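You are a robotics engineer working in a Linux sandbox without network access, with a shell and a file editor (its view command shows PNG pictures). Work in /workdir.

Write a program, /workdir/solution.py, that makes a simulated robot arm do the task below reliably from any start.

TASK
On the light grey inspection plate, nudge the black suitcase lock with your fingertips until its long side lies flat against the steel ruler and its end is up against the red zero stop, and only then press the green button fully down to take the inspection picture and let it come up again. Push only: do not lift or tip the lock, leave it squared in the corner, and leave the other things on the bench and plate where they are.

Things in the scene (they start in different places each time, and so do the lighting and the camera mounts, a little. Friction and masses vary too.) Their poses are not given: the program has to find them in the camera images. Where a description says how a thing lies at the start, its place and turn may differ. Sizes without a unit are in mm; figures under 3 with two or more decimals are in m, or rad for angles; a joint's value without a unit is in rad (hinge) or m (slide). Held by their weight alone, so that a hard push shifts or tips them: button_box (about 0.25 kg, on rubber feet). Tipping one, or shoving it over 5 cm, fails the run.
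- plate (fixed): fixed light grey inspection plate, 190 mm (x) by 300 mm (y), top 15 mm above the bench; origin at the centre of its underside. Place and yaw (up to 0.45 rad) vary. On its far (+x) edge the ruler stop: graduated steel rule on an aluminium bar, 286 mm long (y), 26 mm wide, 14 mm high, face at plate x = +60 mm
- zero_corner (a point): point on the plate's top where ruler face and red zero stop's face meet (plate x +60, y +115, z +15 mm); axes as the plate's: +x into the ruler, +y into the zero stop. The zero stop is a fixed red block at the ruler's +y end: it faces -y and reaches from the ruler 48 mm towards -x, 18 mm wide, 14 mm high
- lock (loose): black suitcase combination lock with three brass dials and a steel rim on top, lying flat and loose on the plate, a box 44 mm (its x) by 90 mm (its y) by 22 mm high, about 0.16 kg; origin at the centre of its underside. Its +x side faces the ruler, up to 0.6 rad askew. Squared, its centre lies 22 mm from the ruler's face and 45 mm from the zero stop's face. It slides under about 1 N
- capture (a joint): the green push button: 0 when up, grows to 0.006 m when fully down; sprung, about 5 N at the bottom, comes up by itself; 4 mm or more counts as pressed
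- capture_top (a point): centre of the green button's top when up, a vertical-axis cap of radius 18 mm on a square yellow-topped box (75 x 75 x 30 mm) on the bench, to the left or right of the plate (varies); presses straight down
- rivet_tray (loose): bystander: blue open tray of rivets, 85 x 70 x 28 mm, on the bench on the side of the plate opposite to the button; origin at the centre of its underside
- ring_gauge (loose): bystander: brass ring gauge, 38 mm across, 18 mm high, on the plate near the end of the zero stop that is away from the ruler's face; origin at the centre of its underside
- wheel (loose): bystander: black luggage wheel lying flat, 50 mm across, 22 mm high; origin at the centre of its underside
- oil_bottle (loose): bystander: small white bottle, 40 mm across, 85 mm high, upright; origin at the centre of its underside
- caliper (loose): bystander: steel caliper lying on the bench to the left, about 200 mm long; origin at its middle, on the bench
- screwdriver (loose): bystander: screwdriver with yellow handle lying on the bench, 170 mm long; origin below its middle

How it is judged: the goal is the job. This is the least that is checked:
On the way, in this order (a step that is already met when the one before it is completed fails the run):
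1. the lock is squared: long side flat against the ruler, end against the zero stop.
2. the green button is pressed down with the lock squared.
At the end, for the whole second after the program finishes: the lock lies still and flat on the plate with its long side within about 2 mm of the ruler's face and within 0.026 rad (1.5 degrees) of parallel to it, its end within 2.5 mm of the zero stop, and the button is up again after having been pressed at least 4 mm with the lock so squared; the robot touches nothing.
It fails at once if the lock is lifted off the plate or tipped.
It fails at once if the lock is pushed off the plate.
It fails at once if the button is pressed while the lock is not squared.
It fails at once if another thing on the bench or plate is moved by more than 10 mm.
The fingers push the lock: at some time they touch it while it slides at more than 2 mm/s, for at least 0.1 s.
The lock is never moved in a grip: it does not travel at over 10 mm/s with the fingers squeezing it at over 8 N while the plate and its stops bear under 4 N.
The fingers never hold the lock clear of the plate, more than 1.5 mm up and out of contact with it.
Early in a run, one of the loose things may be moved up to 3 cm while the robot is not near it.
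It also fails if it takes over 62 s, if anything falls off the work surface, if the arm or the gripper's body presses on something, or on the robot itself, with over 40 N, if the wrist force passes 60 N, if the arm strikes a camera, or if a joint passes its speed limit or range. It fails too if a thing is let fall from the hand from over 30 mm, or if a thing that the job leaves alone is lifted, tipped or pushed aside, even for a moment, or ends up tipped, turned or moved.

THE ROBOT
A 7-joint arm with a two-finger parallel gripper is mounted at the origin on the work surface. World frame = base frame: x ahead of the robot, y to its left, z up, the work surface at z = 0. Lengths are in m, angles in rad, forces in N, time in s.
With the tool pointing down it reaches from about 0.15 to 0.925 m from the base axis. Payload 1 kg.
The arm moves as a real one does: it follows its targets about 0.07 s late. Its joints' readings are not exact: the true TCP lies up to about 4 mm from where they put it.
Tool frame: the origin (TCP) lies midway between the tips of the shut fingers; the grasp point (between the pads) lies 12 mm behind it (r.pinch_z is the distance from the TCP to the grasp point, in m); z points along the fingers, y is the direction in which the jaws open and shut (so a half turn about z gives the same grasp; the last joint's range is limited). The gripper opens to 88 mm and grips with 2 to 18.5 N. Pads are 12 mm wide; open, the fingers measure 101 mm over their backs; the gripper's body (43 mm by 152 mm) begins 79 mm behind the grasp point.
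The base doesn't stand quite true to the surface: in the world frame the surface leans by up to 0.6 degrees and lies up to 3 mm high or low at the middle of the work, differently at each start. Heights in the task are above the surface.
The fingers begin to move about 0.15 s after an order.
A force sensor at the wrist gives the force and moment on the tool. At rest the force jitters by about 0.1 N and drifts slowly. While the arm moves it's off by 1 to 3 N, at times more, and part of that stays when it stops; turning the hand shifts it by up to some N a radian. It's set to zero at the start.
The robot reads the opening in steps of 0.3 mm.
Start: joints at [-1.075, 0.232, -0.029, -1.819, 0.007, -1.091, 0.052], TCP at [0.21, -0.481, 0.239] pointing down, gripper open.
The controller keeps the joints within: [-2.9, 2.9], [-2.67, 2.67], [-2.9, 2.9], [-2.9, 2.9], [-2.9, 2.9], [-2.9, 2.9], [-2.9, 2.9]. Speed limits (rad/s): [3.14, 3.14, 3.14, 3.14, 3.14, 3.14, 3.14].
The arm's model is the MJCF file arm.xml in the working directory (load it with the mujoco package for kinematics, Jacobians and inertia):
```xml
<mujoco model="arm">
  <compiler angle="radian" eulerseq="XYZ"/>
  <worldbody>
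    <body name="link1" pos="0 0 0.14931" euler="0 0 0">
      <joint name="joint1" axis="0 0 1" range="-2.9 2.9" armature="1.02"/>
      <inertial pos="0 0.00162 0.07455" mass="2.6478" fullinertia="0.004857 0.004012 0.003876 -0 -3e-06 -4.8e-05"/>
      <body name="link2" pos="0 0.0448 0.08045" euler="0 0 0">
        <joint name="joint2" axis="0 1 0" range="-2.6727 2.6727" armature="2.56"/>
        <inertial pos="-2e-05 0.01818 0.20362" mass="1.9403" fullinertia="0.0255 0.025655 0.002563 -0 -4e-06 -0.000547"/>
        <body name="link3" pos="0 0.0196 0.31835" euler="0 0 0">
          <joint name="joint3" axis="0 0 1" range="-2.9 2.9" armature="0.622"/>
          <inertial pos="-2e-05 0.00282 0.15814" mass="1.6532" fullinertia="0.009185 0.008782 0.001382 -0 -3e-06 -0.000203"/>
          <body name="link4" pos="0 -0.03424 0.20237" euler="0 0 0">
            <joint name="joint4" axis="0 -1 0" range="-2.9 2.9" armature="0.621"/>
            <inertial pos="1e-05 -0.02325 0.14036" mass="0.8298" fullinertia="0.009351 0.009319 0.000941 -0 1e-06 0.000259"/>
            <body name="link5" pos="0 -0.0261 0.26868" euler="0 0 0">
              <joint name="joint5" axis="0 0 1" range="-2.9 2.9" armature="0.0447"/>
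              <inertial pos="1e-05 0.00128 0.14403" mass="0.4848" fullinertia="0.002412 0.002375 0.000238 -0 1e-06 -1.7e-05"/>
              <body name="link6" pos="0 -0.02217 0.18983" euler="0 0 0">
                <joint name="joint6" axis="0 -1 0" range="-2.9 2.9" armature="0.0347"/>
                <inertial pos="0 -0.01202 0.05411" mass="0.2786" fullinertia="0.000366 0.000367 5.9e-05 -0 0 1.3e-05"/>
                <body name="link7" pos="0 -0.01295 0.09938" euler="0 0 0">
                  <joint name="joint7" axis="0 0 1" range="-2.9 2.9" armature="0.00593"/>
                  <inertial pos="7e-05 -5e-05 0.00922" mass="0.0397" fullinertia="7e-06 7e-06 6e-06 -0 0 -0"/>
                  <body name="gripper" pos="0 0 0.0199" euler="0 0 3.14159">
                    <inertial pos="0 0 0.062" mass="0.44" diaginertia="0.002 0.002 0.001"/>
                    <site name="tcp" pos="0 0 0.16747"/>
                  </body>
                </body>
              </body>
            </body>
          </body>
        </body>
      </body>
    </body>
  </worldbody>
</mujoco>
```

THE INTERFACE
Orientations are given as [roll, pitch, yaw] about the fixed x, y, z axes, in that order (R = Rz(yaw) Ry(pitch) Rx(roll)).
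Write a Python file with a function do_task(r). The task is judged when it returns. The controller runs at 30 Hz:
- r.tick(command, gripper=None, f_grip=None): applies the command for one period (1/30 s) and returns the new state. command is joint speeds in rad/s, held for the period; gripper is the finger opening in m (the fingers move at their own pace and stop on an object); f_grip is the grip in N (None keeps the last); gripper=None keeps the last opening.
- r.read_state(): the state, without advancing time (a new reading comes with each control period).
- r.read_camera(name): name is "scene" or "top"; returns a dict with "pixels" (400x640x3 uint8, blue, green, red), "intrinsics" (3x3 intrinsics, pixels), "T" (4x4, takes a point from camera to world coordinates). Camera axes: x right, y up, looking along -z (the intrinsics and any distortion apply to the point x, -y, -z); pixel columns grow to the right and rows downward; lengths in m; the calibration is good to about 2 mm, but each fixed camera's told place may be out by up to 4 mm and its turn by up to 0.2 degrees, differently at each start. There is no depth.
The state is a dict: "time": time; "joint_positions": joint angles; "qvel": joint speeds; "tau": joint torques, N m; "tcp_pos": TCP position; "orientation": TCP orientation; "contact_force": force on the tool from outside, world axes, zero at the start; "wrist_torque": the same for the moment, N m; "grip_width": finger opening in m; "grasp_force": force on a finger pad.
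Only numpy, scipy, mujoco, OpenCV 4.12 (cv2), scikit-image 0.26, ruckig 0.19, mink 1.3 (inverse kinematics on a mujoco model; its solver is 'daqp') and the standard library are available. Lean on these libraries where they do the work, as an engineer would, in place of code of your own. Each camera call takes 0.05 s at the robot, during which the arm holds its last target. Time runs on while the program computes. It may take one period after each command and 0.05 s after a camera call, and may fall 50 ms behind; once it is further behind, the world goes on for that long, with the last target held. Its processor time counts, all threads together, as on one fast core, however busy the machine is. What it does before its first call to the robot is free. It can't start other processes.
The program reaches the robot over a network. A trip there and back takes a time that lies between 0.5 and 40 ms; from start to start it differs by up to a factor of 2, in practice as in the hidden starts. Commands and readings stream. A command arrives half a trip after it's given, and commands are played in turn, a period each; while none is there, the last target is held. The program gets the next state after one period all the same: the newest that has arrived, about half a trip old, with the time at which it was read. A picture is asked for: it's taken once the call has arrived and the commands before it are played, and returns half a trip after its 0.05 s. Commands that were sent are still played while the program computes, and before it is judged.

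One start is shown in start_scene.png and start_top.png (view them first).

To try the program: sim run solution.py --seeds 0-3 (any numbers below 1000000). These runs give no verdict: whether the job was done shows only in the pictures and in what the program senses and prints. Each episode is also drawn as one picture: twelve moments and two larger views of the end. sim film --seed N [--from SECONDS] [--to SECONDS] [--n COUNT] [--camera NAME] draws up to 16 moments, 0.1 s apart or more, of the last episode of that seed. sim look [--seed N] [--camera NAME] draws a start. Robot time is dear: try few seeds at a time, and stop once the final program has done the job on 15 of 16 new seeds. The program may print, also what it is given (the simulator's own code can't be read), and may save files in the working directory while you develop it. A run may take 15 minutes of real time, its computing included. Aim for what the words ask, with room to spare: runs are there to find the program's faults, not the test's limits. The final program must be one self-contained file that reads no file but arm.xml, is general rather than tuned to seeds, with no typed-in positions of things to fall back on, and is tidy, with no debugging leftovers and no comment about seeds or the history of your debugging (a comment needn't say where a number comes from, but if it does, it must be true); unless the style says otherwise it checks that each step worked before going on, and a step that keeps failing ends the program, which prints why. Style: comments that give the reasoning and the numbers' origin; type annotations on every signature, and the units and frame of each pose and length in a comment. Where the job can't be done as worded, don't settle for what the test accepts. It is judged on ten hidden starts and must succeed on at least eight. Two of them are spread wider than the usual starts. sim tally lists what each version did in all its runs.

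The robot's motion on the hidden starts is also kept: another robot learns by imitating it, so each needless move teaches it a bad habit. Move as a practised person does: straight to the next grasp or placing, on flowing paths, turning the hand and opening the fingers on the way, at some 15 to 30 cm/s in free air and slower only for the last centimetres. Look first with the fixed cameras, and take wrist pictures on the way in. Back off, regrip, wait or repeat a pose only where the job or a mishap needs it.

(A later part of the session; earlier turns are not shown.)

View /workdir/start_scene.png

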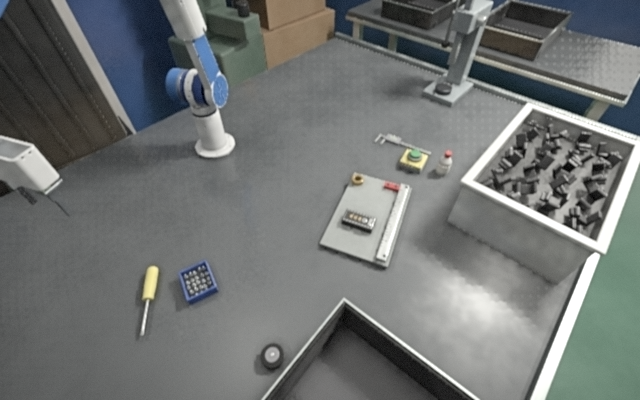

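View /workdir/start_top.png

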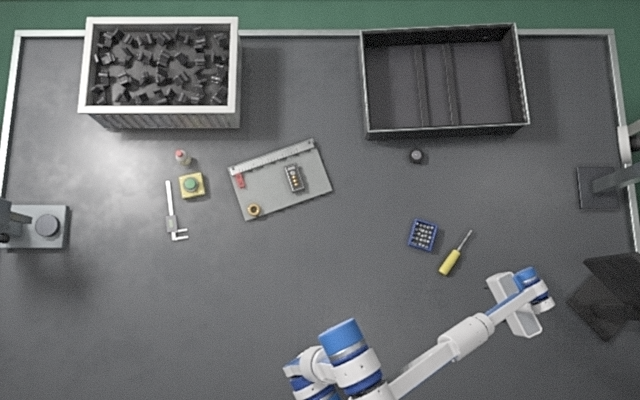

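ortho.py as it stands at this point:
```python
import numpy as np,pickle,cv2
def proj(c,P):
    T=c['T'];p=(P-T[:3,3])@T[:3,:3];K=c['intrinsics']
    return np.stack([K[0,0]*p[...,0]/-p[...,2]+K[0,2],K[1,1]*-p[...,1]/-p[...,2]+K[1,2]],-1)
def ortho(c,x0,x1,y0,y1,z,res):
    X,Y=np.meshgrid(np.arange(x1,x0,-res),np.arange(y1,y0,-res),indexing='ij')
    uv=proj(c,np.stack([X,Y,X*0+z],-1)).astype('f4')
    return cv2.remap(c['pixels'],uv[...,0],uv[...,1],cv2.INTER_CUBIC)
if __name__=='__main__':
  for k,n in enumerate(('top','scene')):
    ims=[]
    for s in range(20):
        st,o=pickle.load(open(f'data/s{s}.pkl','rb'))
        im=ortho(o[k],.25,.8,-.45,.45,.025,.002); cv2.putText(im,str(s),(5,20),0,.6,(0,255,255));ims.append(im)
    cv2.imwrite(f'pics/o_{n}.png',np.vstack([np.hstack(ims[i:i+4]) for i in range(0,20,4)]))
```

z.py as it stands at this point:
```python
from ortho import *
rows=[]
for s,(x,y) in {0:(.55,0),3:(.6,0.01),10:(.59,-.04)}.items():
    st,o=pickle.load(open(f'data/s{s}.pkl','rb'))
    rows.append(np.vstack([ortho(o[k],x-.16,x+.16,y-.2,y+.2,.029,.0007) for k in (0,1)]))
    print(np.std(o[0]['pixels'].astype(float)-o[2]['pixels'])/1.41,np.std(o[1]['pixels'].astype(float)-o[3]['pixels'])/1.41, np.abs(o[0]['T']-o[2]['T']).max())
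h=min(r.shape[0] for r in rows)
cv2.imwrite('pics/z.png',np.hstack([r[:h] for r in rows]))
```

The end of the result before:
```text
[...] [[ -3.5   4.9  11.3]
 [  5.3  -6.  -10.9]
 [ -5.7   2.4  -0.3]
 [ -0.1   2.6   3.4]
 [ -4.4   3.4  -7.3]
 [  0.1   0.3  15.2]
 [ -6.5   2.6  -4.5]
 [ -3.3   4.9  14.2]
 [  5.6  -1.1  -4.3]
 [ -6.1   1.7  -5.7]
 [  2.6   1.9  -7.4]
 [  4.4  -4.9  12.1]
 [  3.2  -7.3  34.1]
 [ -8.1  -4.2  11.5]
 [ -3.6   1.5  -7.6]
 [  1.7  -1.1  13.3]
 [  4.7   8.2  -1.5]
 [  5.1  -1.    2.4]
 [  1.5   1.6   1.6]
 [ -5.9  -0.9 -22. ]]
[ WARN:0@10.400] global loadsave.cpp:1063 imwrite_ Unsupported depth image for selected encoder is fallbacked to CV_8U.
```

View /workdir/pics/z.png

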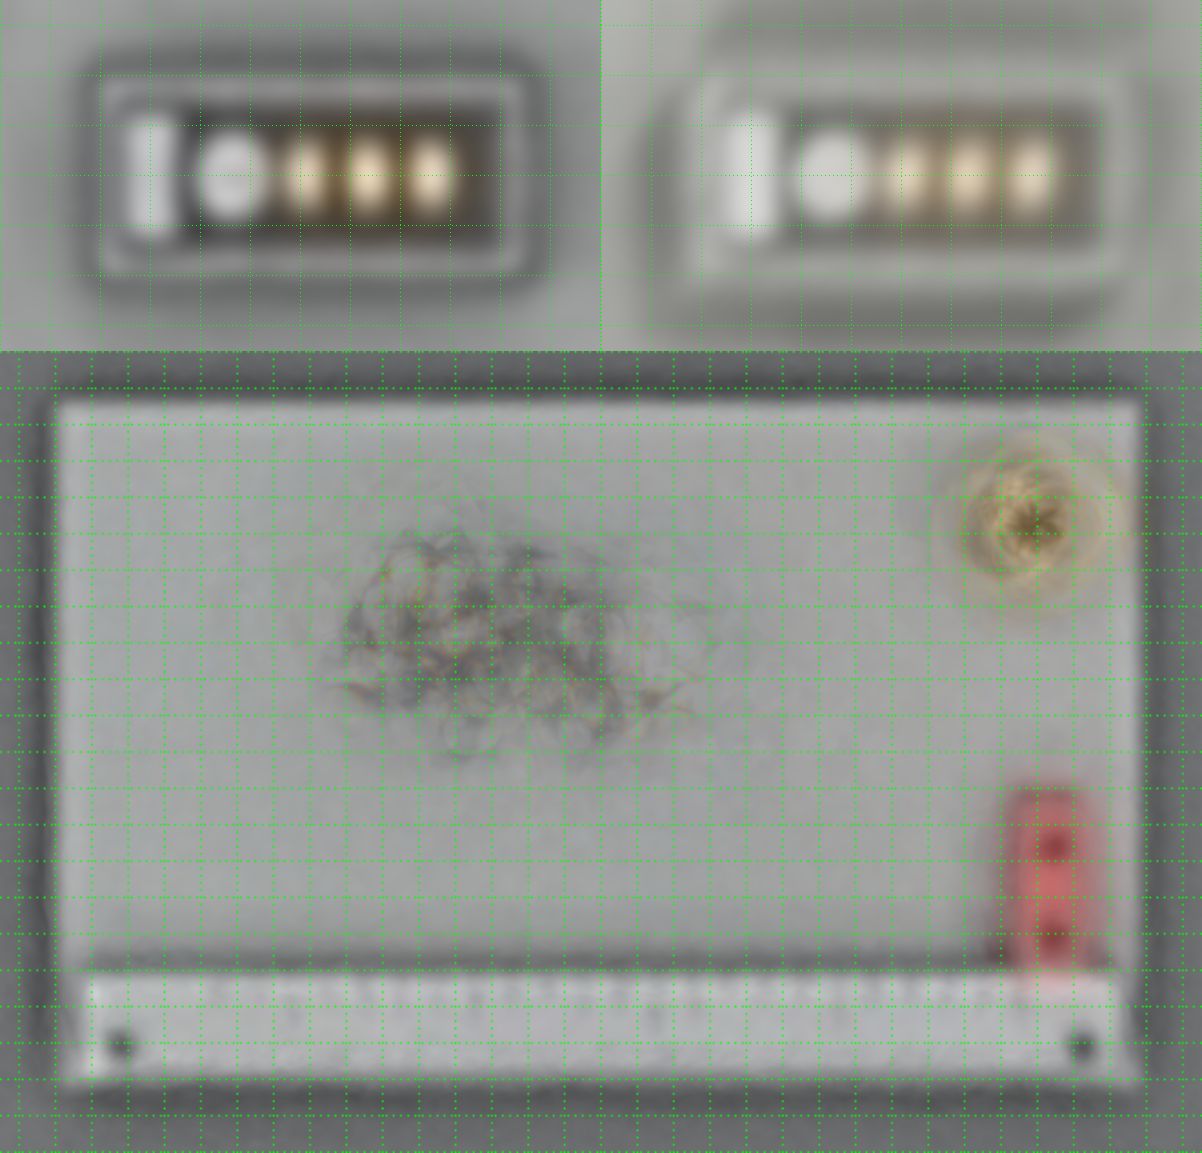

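```bash
cd /workdir; cat > probe.py <<'E'
import numpy as np, mujoco, mink, pickle
from scipy.ndimage import uniform_filter1d as uf
DT=1/30
m=mujoco.MjModel.from_xml_path('arm.xml')
def rot(a): return np.array([[np.cos(a),-np.sin(a)],[np.sin(a),np.cos(a)]])
def do_task(r):
    s=r.read_state(); cfg=mink.Configuration(m,s['joint_positions'].copy())
    ft=mink.FrameTask('tcp','site',1,.3); pt=mink.PostureTask(m,[0,0,.02,0,.02,0,0],gain=.05); pt.set_target(np.zeros(7))
    cur=[np.r_[s['tcp_pos'],s['orientation'][2]]]; log=[];pics=[];ph=[0]
    def step(p,g=None):
        ft.set_target(mink.SE3.from_rotation_and_translation(mink.SO3.from_rpy_radians(np.pi,0,p[3]),p[:3]))
        q0=cfg.q.copy()
        for _ in range(2): cfg.integrate_inplace(mink.solve_ik(cfg,[ft,pt],DT,'daqp',1e-6),DT)
        s=r.tick((cfg.q-q0)/DT,gripper=g); cur[0]=p.copy()
        log.append(np.r_[s['time'],ph[0],p,s['tcp_pos'],s['contact_force'],s['wrist_torque'],s['grip_width'],s['grasp_force'],s['joint_positions'],cfg.q,s['tau']]); return s
    def go(p,v,g=None,ax=None,lim=6):
        ph[0]+=1;p=np.array(p,float);a=cur[0]
        n=int(max(np.linalg.norm(p[:3]-a[:3])/v,abs(p[3]-a[3])/1.5)/DT)+1
        u=uf(uf(np.r_[np.zeros(5),np.linspace(0,1,n+1),np.ones(5)],7,mode='nearest'),5,mode='nearest')
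        f0=r.read_state()['contact_force']
        for x in u:
            s=step(a+x*(p-a),g)
            if ax is not None and abs((s['contact_force']-f0)@ax)>lim: break
        ph[0]+=1
        for _ in range(15): step(cur[0])
    def pic(): pics.append((r.read_state(),r.read_camera('top'),r.read_camera('scene')))
    pl=np.array([.601,.015]);a=.077; P=lambda x,y,z,w:np.r_[pl+rot(a)@[x,y],z,a+w]
    ex=np.r_[rot(a)[:,0],0];ey=np.r_[rot(a)[:,1],0]
    go([.62,-.2,.52,-.7],.25,.06);pic()
    go([.62,-.2,.52,.87],.25,.06);pic()
    go(P(.02,-.1,.06,0),.25,.05);pic()
    go(P(.02,-.1,.0,0),.03,ax=np.array([0,0,1.]))
    z=r.read_state()['tcp_pos'][2];print('z',z)
    go(P(.02,-.1,z+.006,0),.05)
    go(P(.07,-.1,z+.006,0),.015,ax=ex,lim=8);pic()
    go(P(.03,-.1,z+.006,0),.05)
    go(P(.03,-.1,.07,0),.15)
    go(P(.035,.06,.07,0),.2)
    go(P(.035,.06,z+.006,0),.06,ax=np.array([0,0,1.]))
    go(P(.035,.105,z+.006,0),.015,ax=ey,lim=8);pic()
    go(P(.035,.07,.1,0),.1)
    go([.522,.35,.1,.5],.25,0.);pic()
    go([.522,.35,.025,.5],.02,ax=np.array([0,0,1.]),lim=10);pic()
    go([.522,.35,.08,.5],.1)
    pickle.dump((np.array(log),pics),open('data/probe.pkl','wb'))
E
sim run probe.py --seeds 3 --film
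```

```text
seed 3: ran (35.16 s)
  peaks (forces smoothed over 0.04 s; joint_speed as a share of its limit): {'wrist_N': 17.13, 'joint_speed': 0.47}
  printed:
    z 0.010550249317304989
seed 3 drawn, picture: /workdir/pics/film_21_3.png
1 run
```

View /workdir/pics/film_21_3.png

```bash
cd /workdir; cat > plot.py <<'E'
import numpy as np,cv2
def plot(t,Y,name,w=1700,h=220,lim=None):
    im=np.full((h,w,3),255,'u1');lo,hi=lim or (Y.min(),Y.max())
    X=(t-t[0])/(t[-1]-t[0])*(w-60)+55;f=lambda y:(hi-y)/(hi-lo)*(h-20)+10
    for v in np.linspace(lo,hi,7): cv2.line(im,(55,int(f(v))),(w,int(f(v))),(220,)*3);cv2.putText(im,f'{v:.1f}',(0,int(f(v))+4),0,.4,0)
    for s in range(int(t[0])+1,int(t[-1])+1):
        x=int(np.interp(s,t,X));cv2.line(im,(x,0),(x,h),(225,)*3);cv2.putText(im,str(s),(x,h-2),0,.35,0)
    for y,c in zip(Y.T,[(0,0,255),(0,160,0),(255,0,0),(0,0,0)]): cv2.polylines(im,[np.c_[X,f(y)].astype('i4')],False,c,1,cv2.LINE_AA)
    cv2.putText(im,name,(60,18),0,.5,0);return im
E
python - <<'E'
from plot import *;from ortho import *
L,pics=pickle.load(open('data/probe.pkl','rb'));t=L[:,0]
cv2.imwrite('pics/z.png',np.vstack([plot(t,np.gradient(L[:,2:5],axis=0)*30000,'v cmd',lim=(-60,60)),plot(t,(L[:,6:9]-L[:,2:5])*1000,'meas-cmd',lim=(-6,6)),plot(t,L[:,9:12],'F',h=400,lim=(-12,12)),plot(t,L[:,12:15],'M'),plot(t,L[:,15:17]*[1000,1],'grip')]))
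rows=[]
for k in(1,2):
  r=[]
  for p in pics[:6]:
    u,v=proj(p[k],p[0]['tcp_pos']+[0,0,.04]); n=150 if p is pics[0] or p is pics[1] else 100
    r.append(cv2.resize(cv2.getRectSubPix(p[k]['pixels'],(n,n),(u,v)),(450,450),interpolation=cv2.INTER_CUBIC))
  rows+=r
cv2.imwrite('pics/z2.png',np.vstack([np.hstack(rows[i:i+4]) for i in(0,4,8)]))
np.set_printoptions(precision=2,suppress=True,linewidth=200)
for ph in (7,11,21,27):
    i=np.where(L[:,1]==ph)[0][-1];print(ph)
    for l in L[i-(22 if ph==27 else 10):i+12]: print(round(l[0],2),l[2:5]*1000,l[6:9]*1000,l[9:12],l[15:17]*[1000,1])
E
```

View /workdir/pics/z.png

View /workdir/pics/z2.png

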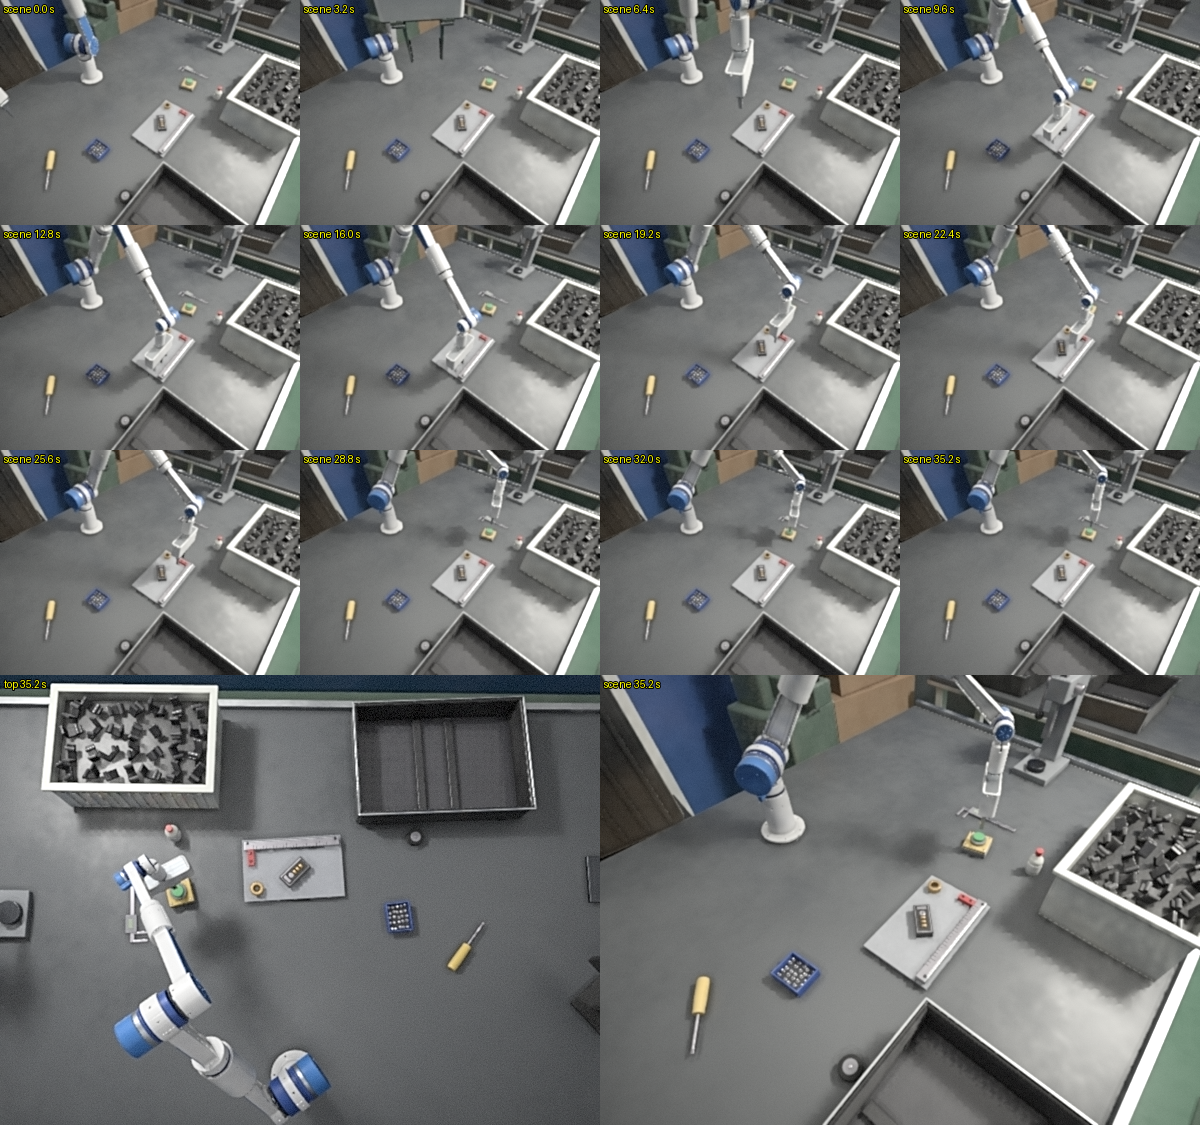

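```text
7
9.99 [628.63 -83.17  16.72] [629.39 -83.2   20.26] [-0.63 -0.14 -1.17] [49.96  0.  ]
10.02 [628.63 -83.17  15.74] [629.38 -83.22  19.27] [-0.78  0.43 -0.27] [49.96  0.  ]
10.06 [628.63 -83.17  14.75] [629.41 -83.25  18.29] [-0.6   0.61 -0.14] [49.96  0.  ]
10.09 [628.63 -83.17  13.77] [629.42 -83.24  17.29] [-0.41  0.28 -0.18] [49.96  0.  ]
10.12 [628.63 -83.17  12.79] [629.35 -83.28  16.3 ] [-0.82  0.47 -0.34] [49.96  0.  ]
10.16 [628.63 -83.17  11.8 ] [629.48 -83.28  15.37] [-0.55 -0.   -0.56] [49.96  0.  ]
10.19 [628.63 -83.17  10.82] [629.38 -83.25  14.33] [-0.51  0.25 -0.1 ] [49.96  0.  ]
10.22 [628.63 -83.17   9.84] [629.41 -83.27  13.36] [-0.2  -0.08  0.26] [49.96  0.  ]
10.26 [628.63 -83.17   8.85] [629.4  -83.22  12.36] [-0.29 -0.7   0.45] [49.96  0.  ]
10.29 [628.63 -83.17   7.87] [629.38 -83.26  11.38] [-0.5  -0.86  0.39] [49.96  0.  ]
10.32 [628.63 -83.17   6.89] [629.41 -83.29  10.68] [-2.35  0.35  8.82] [49.96  4.57]
10.36 [628.63 -83.17   6.89] [629.44 -83.28  10.61] [-3.73  0.5  13.77] [49.96  7.03]
10.39 [628.63 -83.17   6.89] [629.45 -83.22  10.58] [-5.35  1.03 15.14] [49.96  7.61]
10.42 [628.63 -83.17   6.89] [629.42 -83.28  10.53] [-6.04  0.68 15.56] [49.96  7.87]
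10.46 [628.63 -83.17   6.89] [629.49 -83.27  10.58] [-6.39  0.81 15.91] [49.96  7.99]
10.49 [628.63 -83.17   6.89] [629.5  -83.24  10.59] [-6.67  0.8  16.11] [49.96  8.03]
10.52 [628.63 -83.17   6.89] [629.52 -83.27  10.63] [-6.47  1.08 15.76] [49.96  8.05]
10.56 [628.63 -83.17   6.89] [629.44 -83.26  10.54] [-6.43  1.16 15.92] [49.96  8.06]
10.59 [628.63 -83.17   6.89] [629.48 -83.28  10.56] [-6.57  1.09 15.9 ] [49.96  8.06]
10.62 [628.63 -83.17   6.89] [629.48 -83.27  10.57] [-6.41  1.07 15.63] [49.96  8.06]
10.66 [628.63 -83.17   6.89] [629.51 -83.26  10.6 ] [-6.46  0.83 16.15] [49.96  8.06]
10.69 [628.63 -83.17   6.89] [629.51 -83.28  10.6 ] [-6.41  0.92 16.07] [49.96  8.06]
11
14.26 [661.04 -80.67  16.55] [660.35 -80.93  17.3 ] [-0.86  0.12 -0.26] [49.96  0.  ]
14.29 [661.54 -80.63  16.55] [660.87 -80.89  17.33] [-0.31  0.26 -0.41] [49.96  0.  ]
14.32 [662.03 -80.59  16.55] [661.36 -80.84  17.31] [-0.59  0.11 -0.31] [49.96  0.  ]
14.36 [662.53 -80.55  16.55] [661.89 -80.76  17.3 ] [-0.69 -0.03 -0.07] [49.96  0.  ]
14.39 [663.03 -80.51  16.55] [661.93 -80.81  17.27] [-2.44  0.02  1.27] [49.96  0.75]
14.42 [663.53 -80.47  16.55] [661.91 -80.77  17.25] [-3.05  0.28  2.5 ] [49.96  1.34]
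14.46 [664.03 -80.43  16.55] [662.   -80.74  17.28] [-4.44  0.23  3.4 ] [49.96  1.93]
14.49 [664.53 -80.4   16.55] [661.99 -80.8   17.25] [-5.36  0.43  4.53] [49.96  2.52]
14.52 [665.02 -80.36  16.55] [662.02 -80.75  17.19] [-6.73  0.69  5.29] [49.96  3.18]
14.56 [665.52 -80.32  16.55] [662.04 -80.76  17.23] [-7.86  0.34  6.14] [49.96  3.65]
14.59 [666.02 -80.28  16.55] [662.04 -80.73  17.21] [-8.83  0.54  7.37] [49.96  4.11]
14.62 [666.02 -80.28  16.55] [662.1  -80.7   17.25] [-9.62  0.85  8.11] [49.96  4.51]
14.66 [666.02 -80.28  16.55] [662.09 -80.72  17.19] [-10.74   0.94   8.83] [49.96  4.96]
14.69 [666.02 -80.28  16.55] [662.11 -80.78  17.2 ] [-11.16   1.19   9.35] [49.96  5.2 ]
14.72 [666.02 -80.28  16.55] [662.14 -80.81  17.27] [-11.14   1.22   9.26] [49.96  5.15]
14.76 [666.02 -80.28  16.55] [662.11 -80.74  17.22] [-11.01   1.15   9.07] [49.96  5.12]
14.79 [666.02 -80.28  16.55] [662.13 -80.73  17.22] [-11.1    1.51   8.99] [49.96  5.12]
14.82 [666.02 -80.28  16.55] [662.08 -80.79  17.22] [-10.93   1.46   9.25] [49.96  5.11]
14.86 [666.02 -80.28  16.55] [662.13 -80.79  17.27] [-10.77   0.95   9.1 ] [49.96  5.11]
14.89 [666.02 -80.28  16.55] [662.14 -80.77  17.23] [-11.15   1.53   9.09] [49.96  5.11]
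14.92 [666.02 -80.28  16.55] [662.15 -80.78  17.25] [-11.06   1.14   9.13] [49.96  5.11]
14.96 [666.02 -80.28  16.55] [662.11 -80.75  17.2 ] [-10.93   1.35   9.07] [49.96  5.11]
21
23.62 [628.96 107.59  16.55] [629.97 102.91  17.37] [ 0.1  -3.87 -0.27] [49.96  1.95]
23.65 [628.92 108.08  16.55] [629.95 102.91  17.36] [ 0.28 -4.4  -0.16] [49.96  2.28]
23.68 [628.88 108.58  16.55] [629.98 102.96  17.38] [ 0.27 -5.38 -0.4 ] [49.96  2.63]
23.72 [628.85 109.07  16.55] [629.95 102.94  17.4 ] [ 0.02 -5.9  -0.33] [49.96  2.99]
23.75 [628.81 109.56  16.55] [629.96 102.92  17.42] [ 0.24 -6.25 -0.23] [49.96  3.17]
23.78 [628.77 110.06  16.55] [629.87 102.92  17.41] [ 0.18 -6.66 -0.34] [49.96  3.33]
23.82 [628.73 110.55  16.55] [629.87 102.98  17.4 ] [ 0.28 -6.68 -0.02] [49.96  3.5 ]
23.85 [628.69 111.04  16.55] [629.89 102.96  17.44] [ 0.11 -7.22 -0.19] [49.96  3.67]
23.88 [628.66 111.53  16.55] [629.89 102.97  17.48] [ 0.2  -7.38 -0.  ] [49.96  3.84]
23.92 [628.62 112.03  16.55] [629.84 103.02  17.45] [ 0.29 -7.73  0.12] [49.96  4.01]
23.95 [628.58 112.52  16.55] [629.83 102.98  17.49] [ 0.07 -8.19  0.3 ] [49.96  4.18]
23.98 [628.58 112.52  16.55] [629.83 103.02  17.49] [ 0.35 -8.93  0.06] [49.96  4.36]
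24.02 [628.58 112.52  16.55] [629.77 102.98  17.5 ] [ 0.57 -8.86  0.04] [49.96  4.53]
24.05 [628.58 112.52  16.55] [629.79 102.97  17.52] [ 0.43 -8.86  0.26] [49.96  4.5 ]
24.08 [628.58 112.52  16.55] [629.8  103.01  17.52] [ 0.46 -8.57  0.17] [49.96  4.43]
24.12 [628.58 112.52  16.55] [629.76 102.97  17.48] [ 0.2  -8.8  -0.05] [49.96  4.4 ]
24.15 [628.58 112.52  16.55] [629.78 102.98  17.49] [ 0.11 -8.73  0.06] [49.96  4.41]
24.18 [628.58 112.52  16.55] [629.79 103.04  17.49] [ 0.06 -8.74 -0.  ] [49.96  4.41]
24.22 [628.58 112.52  16.55] [629.78 102.99  17.49] [-0.04 -9.01 -0.09] [49.96  4.41]
24.25 [628.58 112.52  16.55] [629.82 102.98  17.56] [ 0.11 -8.86  0.12] [49.96  4.41]
24.28 [628.58 112.52  16.55] [629.84 103.    17.56] [ 0.44 -8.98  0.07] [49.96  4.41]
24.32 [628.58 112.52  16.55] [629.77 102.98  17.49] [ 0.35 -8.97  0.22] [49.96  4.41]
27
31.13 [522.   350.    52.88] [522.66 350.3   55.52] [-0.44 -0.08  0.58] [0.55 0.  ]
31.17 [522.   350.    52.21] [522.67 350.32  54.86] [-0.78 -0.28  0.21] [0.55 0.  ]
31.2 [522.   350.    51.55] [522.69 350.3   54.21] [-0.67  0.5   0.36] [0.55 0.  ]
31.23 [522.   350.    50.88] [522.65 350.33  53.49] [-0.83  0.26  0.08] [0.55 0.  ]
31.27 [522.   350.    50.22] [522.68 350.32  52.86] [-0.57  0.25 -0.16] [0.55 0.  ]
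31.3 [522.   350.    49.56] [522.63 350.35  52.16] [-0.25  0.11  0.16] [0.55 0.  ]
31.33 [522.   350.    48.89] [522.62 350.3   51.48] [ 0.12 -0.16 -0.41] [0.55 0.  ]
31.37 [522.   350.    48.23] [522.72 350.3   50.89] [-0.35  0.09 -0.47] [0.55 0.  ]
31.4 [522.   350.    47.57] [522.63 350.3   50.16] [-0.67  0.29  0.16] [0.55 0.  ]
31.43 [522.  350.   46.9] [522.67 350.32  49.53] [-0.16  0.14 -0.07] [0.55 0.  ]
31.47 [522.   350.    46.24] [522.69 350.28  48.89] [-0.38  0.03 -0.33] [0.55 0.  ]
31.5 [522.   350.    45.58] [522.68 350.35  48.19] [-0.58  0.54  1.28] [0.55 0.69]
31.53 [522.   350.    44.91] [522.76 350.31  47.76] [-0.97  0.31  1.75] [0.55 0.83]
31.57 [522.   350.    44.25] [522.72 350.29  47.23] [-1.15 -0.56  2.2 ] [0.55 0.98]
31.6 [522.   350.    43.58] [522.71 350.31  46.64] [-1.45 -0.52  2.62] [0.55 1.14]
31.63 [522.   350.    42.92] [522.75 350.33  46.05] [-1.21 -0.17  2.51] [0.55 1.32]
31.67 [522.   350.    42.26] [522.73 350.36  45.43] [-1.39 -0.38  3.32] [0.55 1.5 ]
31.7 [522.   350.    41.59] [522.74 350.4   44.8 ] [-1.66 -0.51  3.39] [0.55 1.68]
31.73 [522.   350.    40.93] [522.72 350.35  44.12] [-1.97 -1.29  3.55] [0.55 1.86]
31.77 [522.   350.    40.27] [522.76 350.34  43.53] [-1.74 -1.61  4.15] [0.55 2.04]
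31.8 [522.  350.   39.6] [522.78 350.35  42.93] [-2.3  -0.9   4.23] [0.55 2.23]
31.83 [522.   350.    38.94] [522.81 350.33  42.25] [-1.98 -0.8   4.01] [0.55 2.42]
31.87 [522.   350.    38.27] [522.83 350.35  42.02] [-3.91 -1.66 11.56] [0.55 5.9 ]
31.9 [522.   350.    38.27] [522.85 350.36  41.91] [-4.72 -2.02 13.43] [0.55 6.77]
31.93 [522.   350.    38.27] [522.91 350.37  41.87] [-5.63 -2.97 14.79] [0.55 7.55]
31.97 [522.   350.    38.27] [522.94 350.39  41.92] [-6.06 -2.87 15.43] [0.55 7.79]
32.0 [522.   350.    38.27] [522.91 350.38  41.88] [-6.06 -3.11 15.64] [0.55 7.87]
32.03 [522.   350.    38.27] [522.92 350.38  41.88] [-6.18 -3.39 15.97] [0.55 7.89]
32.07 [522.   350.    38.27] [522.91 350.43  41.88] [-6.07 -2.88 15.64] [0.55 7.89]
32.1 [522.   350.    38.27] [522.91 350.38  41.88] [-6.44 -3.21 15.73] [0.55 7.89]
32.13 [522.   350.    38.27] [522.93 350.41  41.9 ] [-6.56 -3.32 15.8 ] [0.55 7.89]
32.17 [522.   350.    38.27] [522.9  350.45  41.88] [-6.27 -3.23 15.7 ] [0.55 7.89]
32.2 [522.   350.    38.27] [522.95 350.38  41.9 ] [-6.33 -3.15 15.67] [0.55 7.89]
32.23 [522.   350.    38.27] [522.92 350.42  41.89] [-6.08 -3.14 15.48] [0.55 7.89]
```

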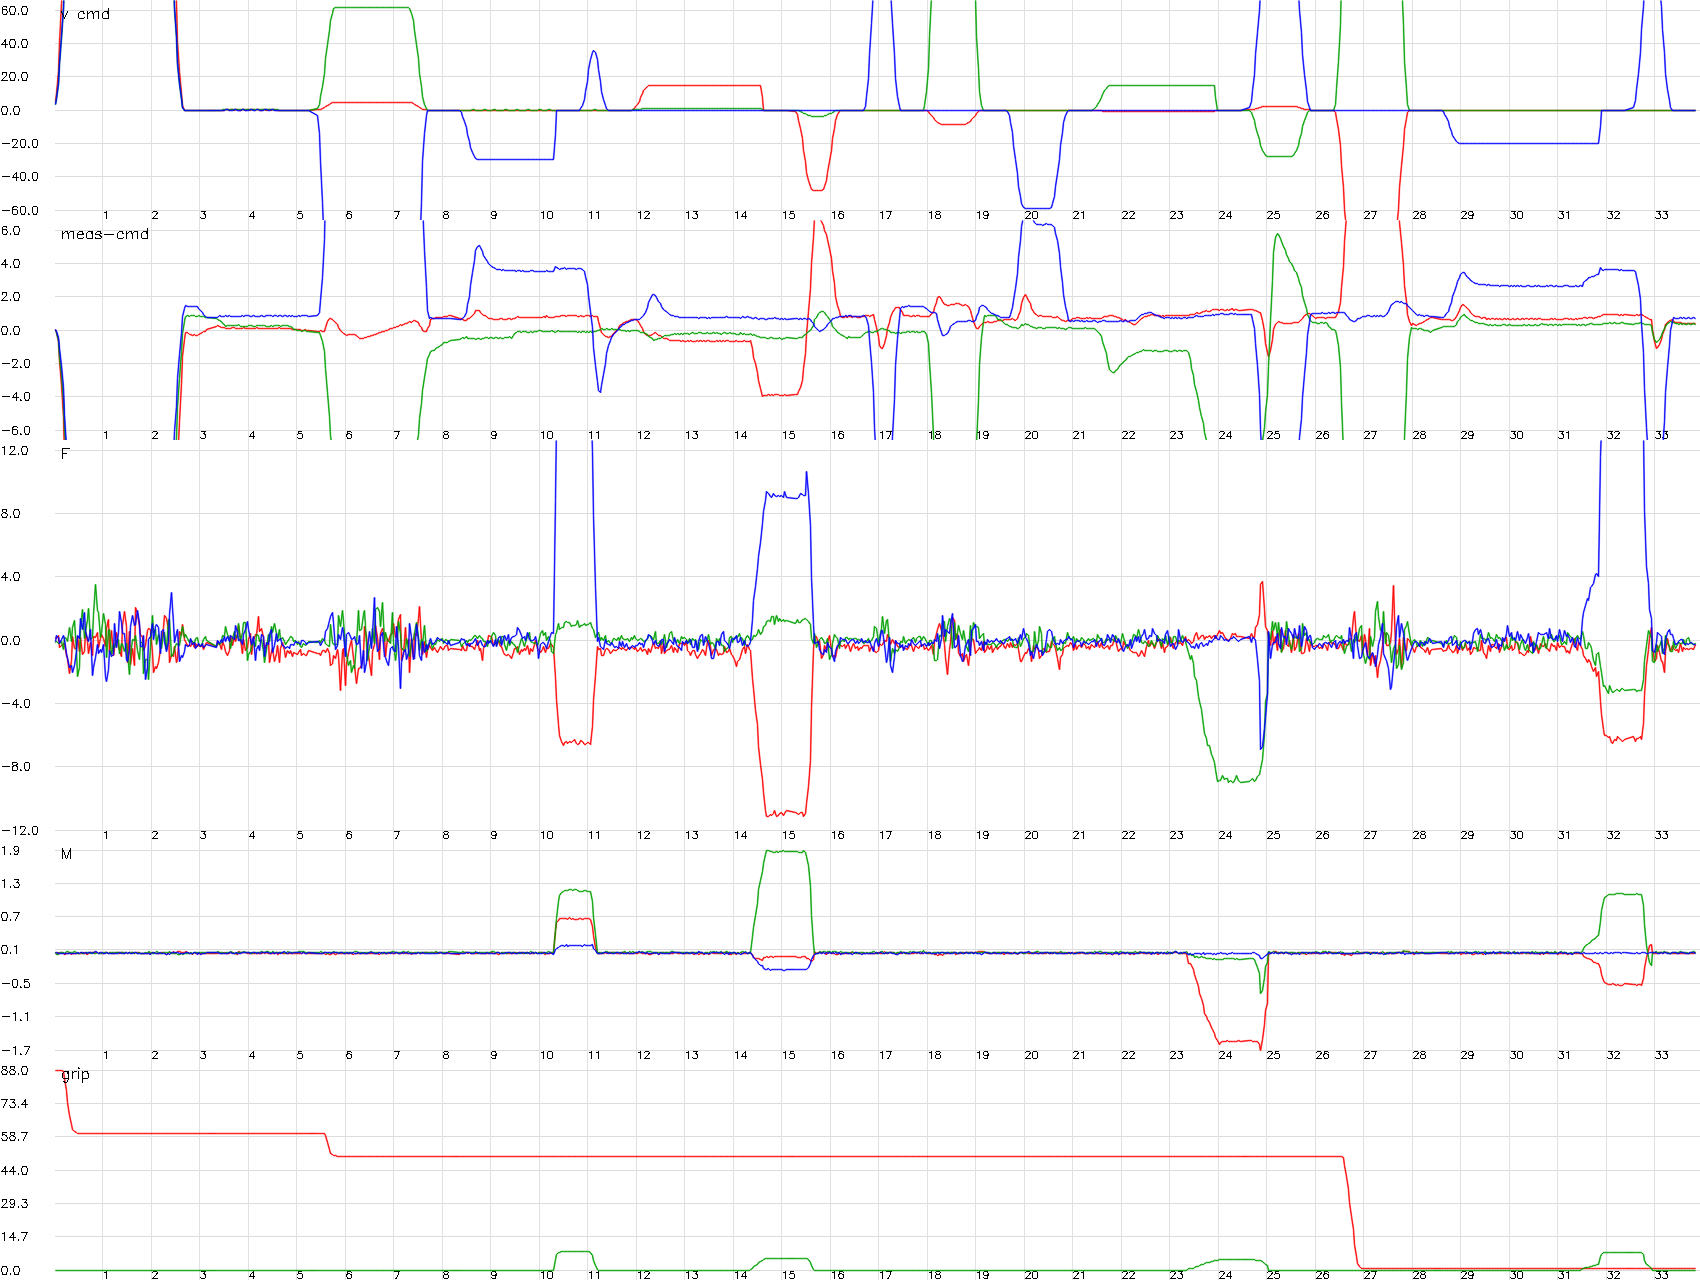

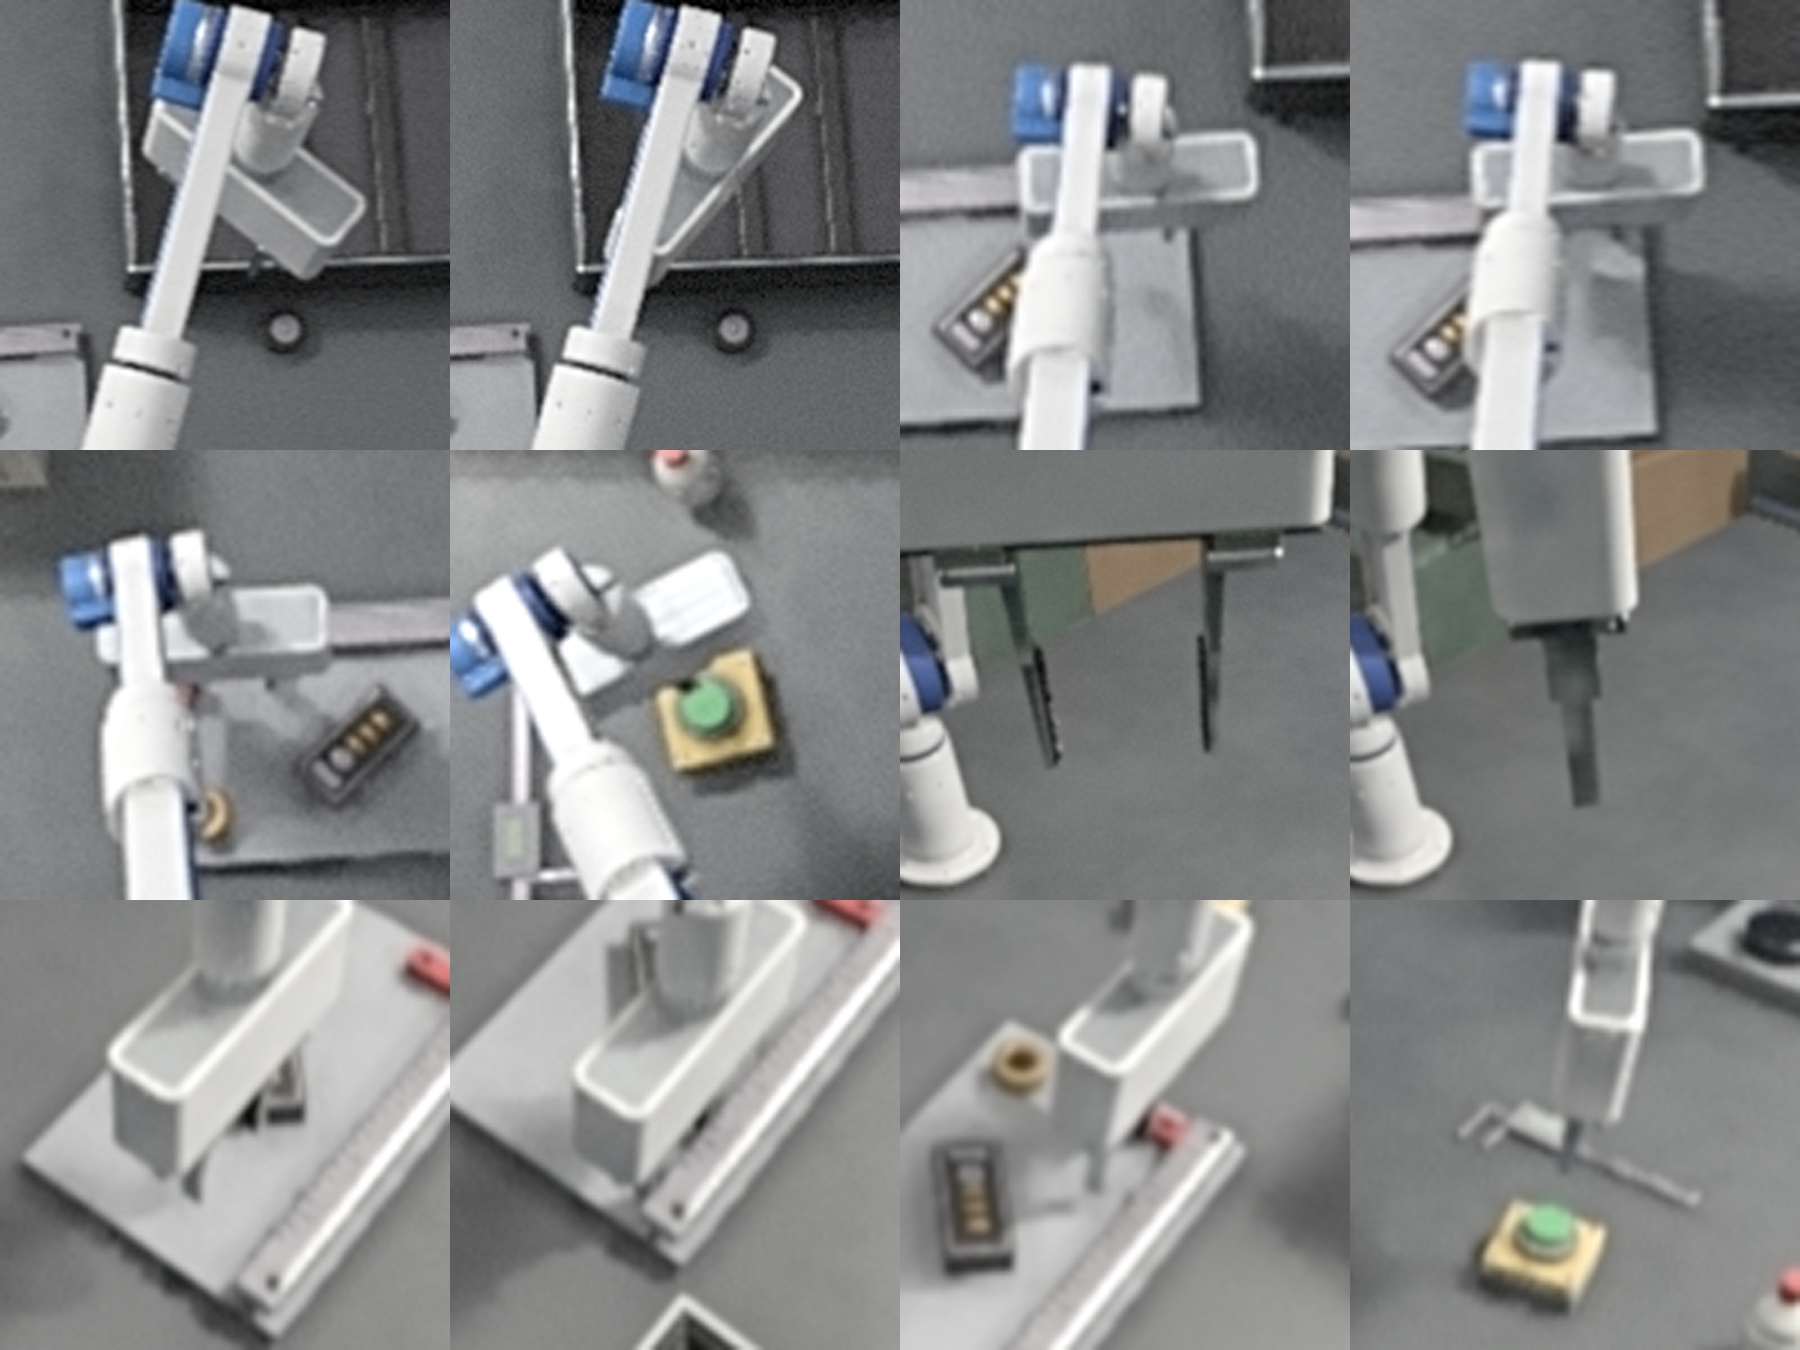

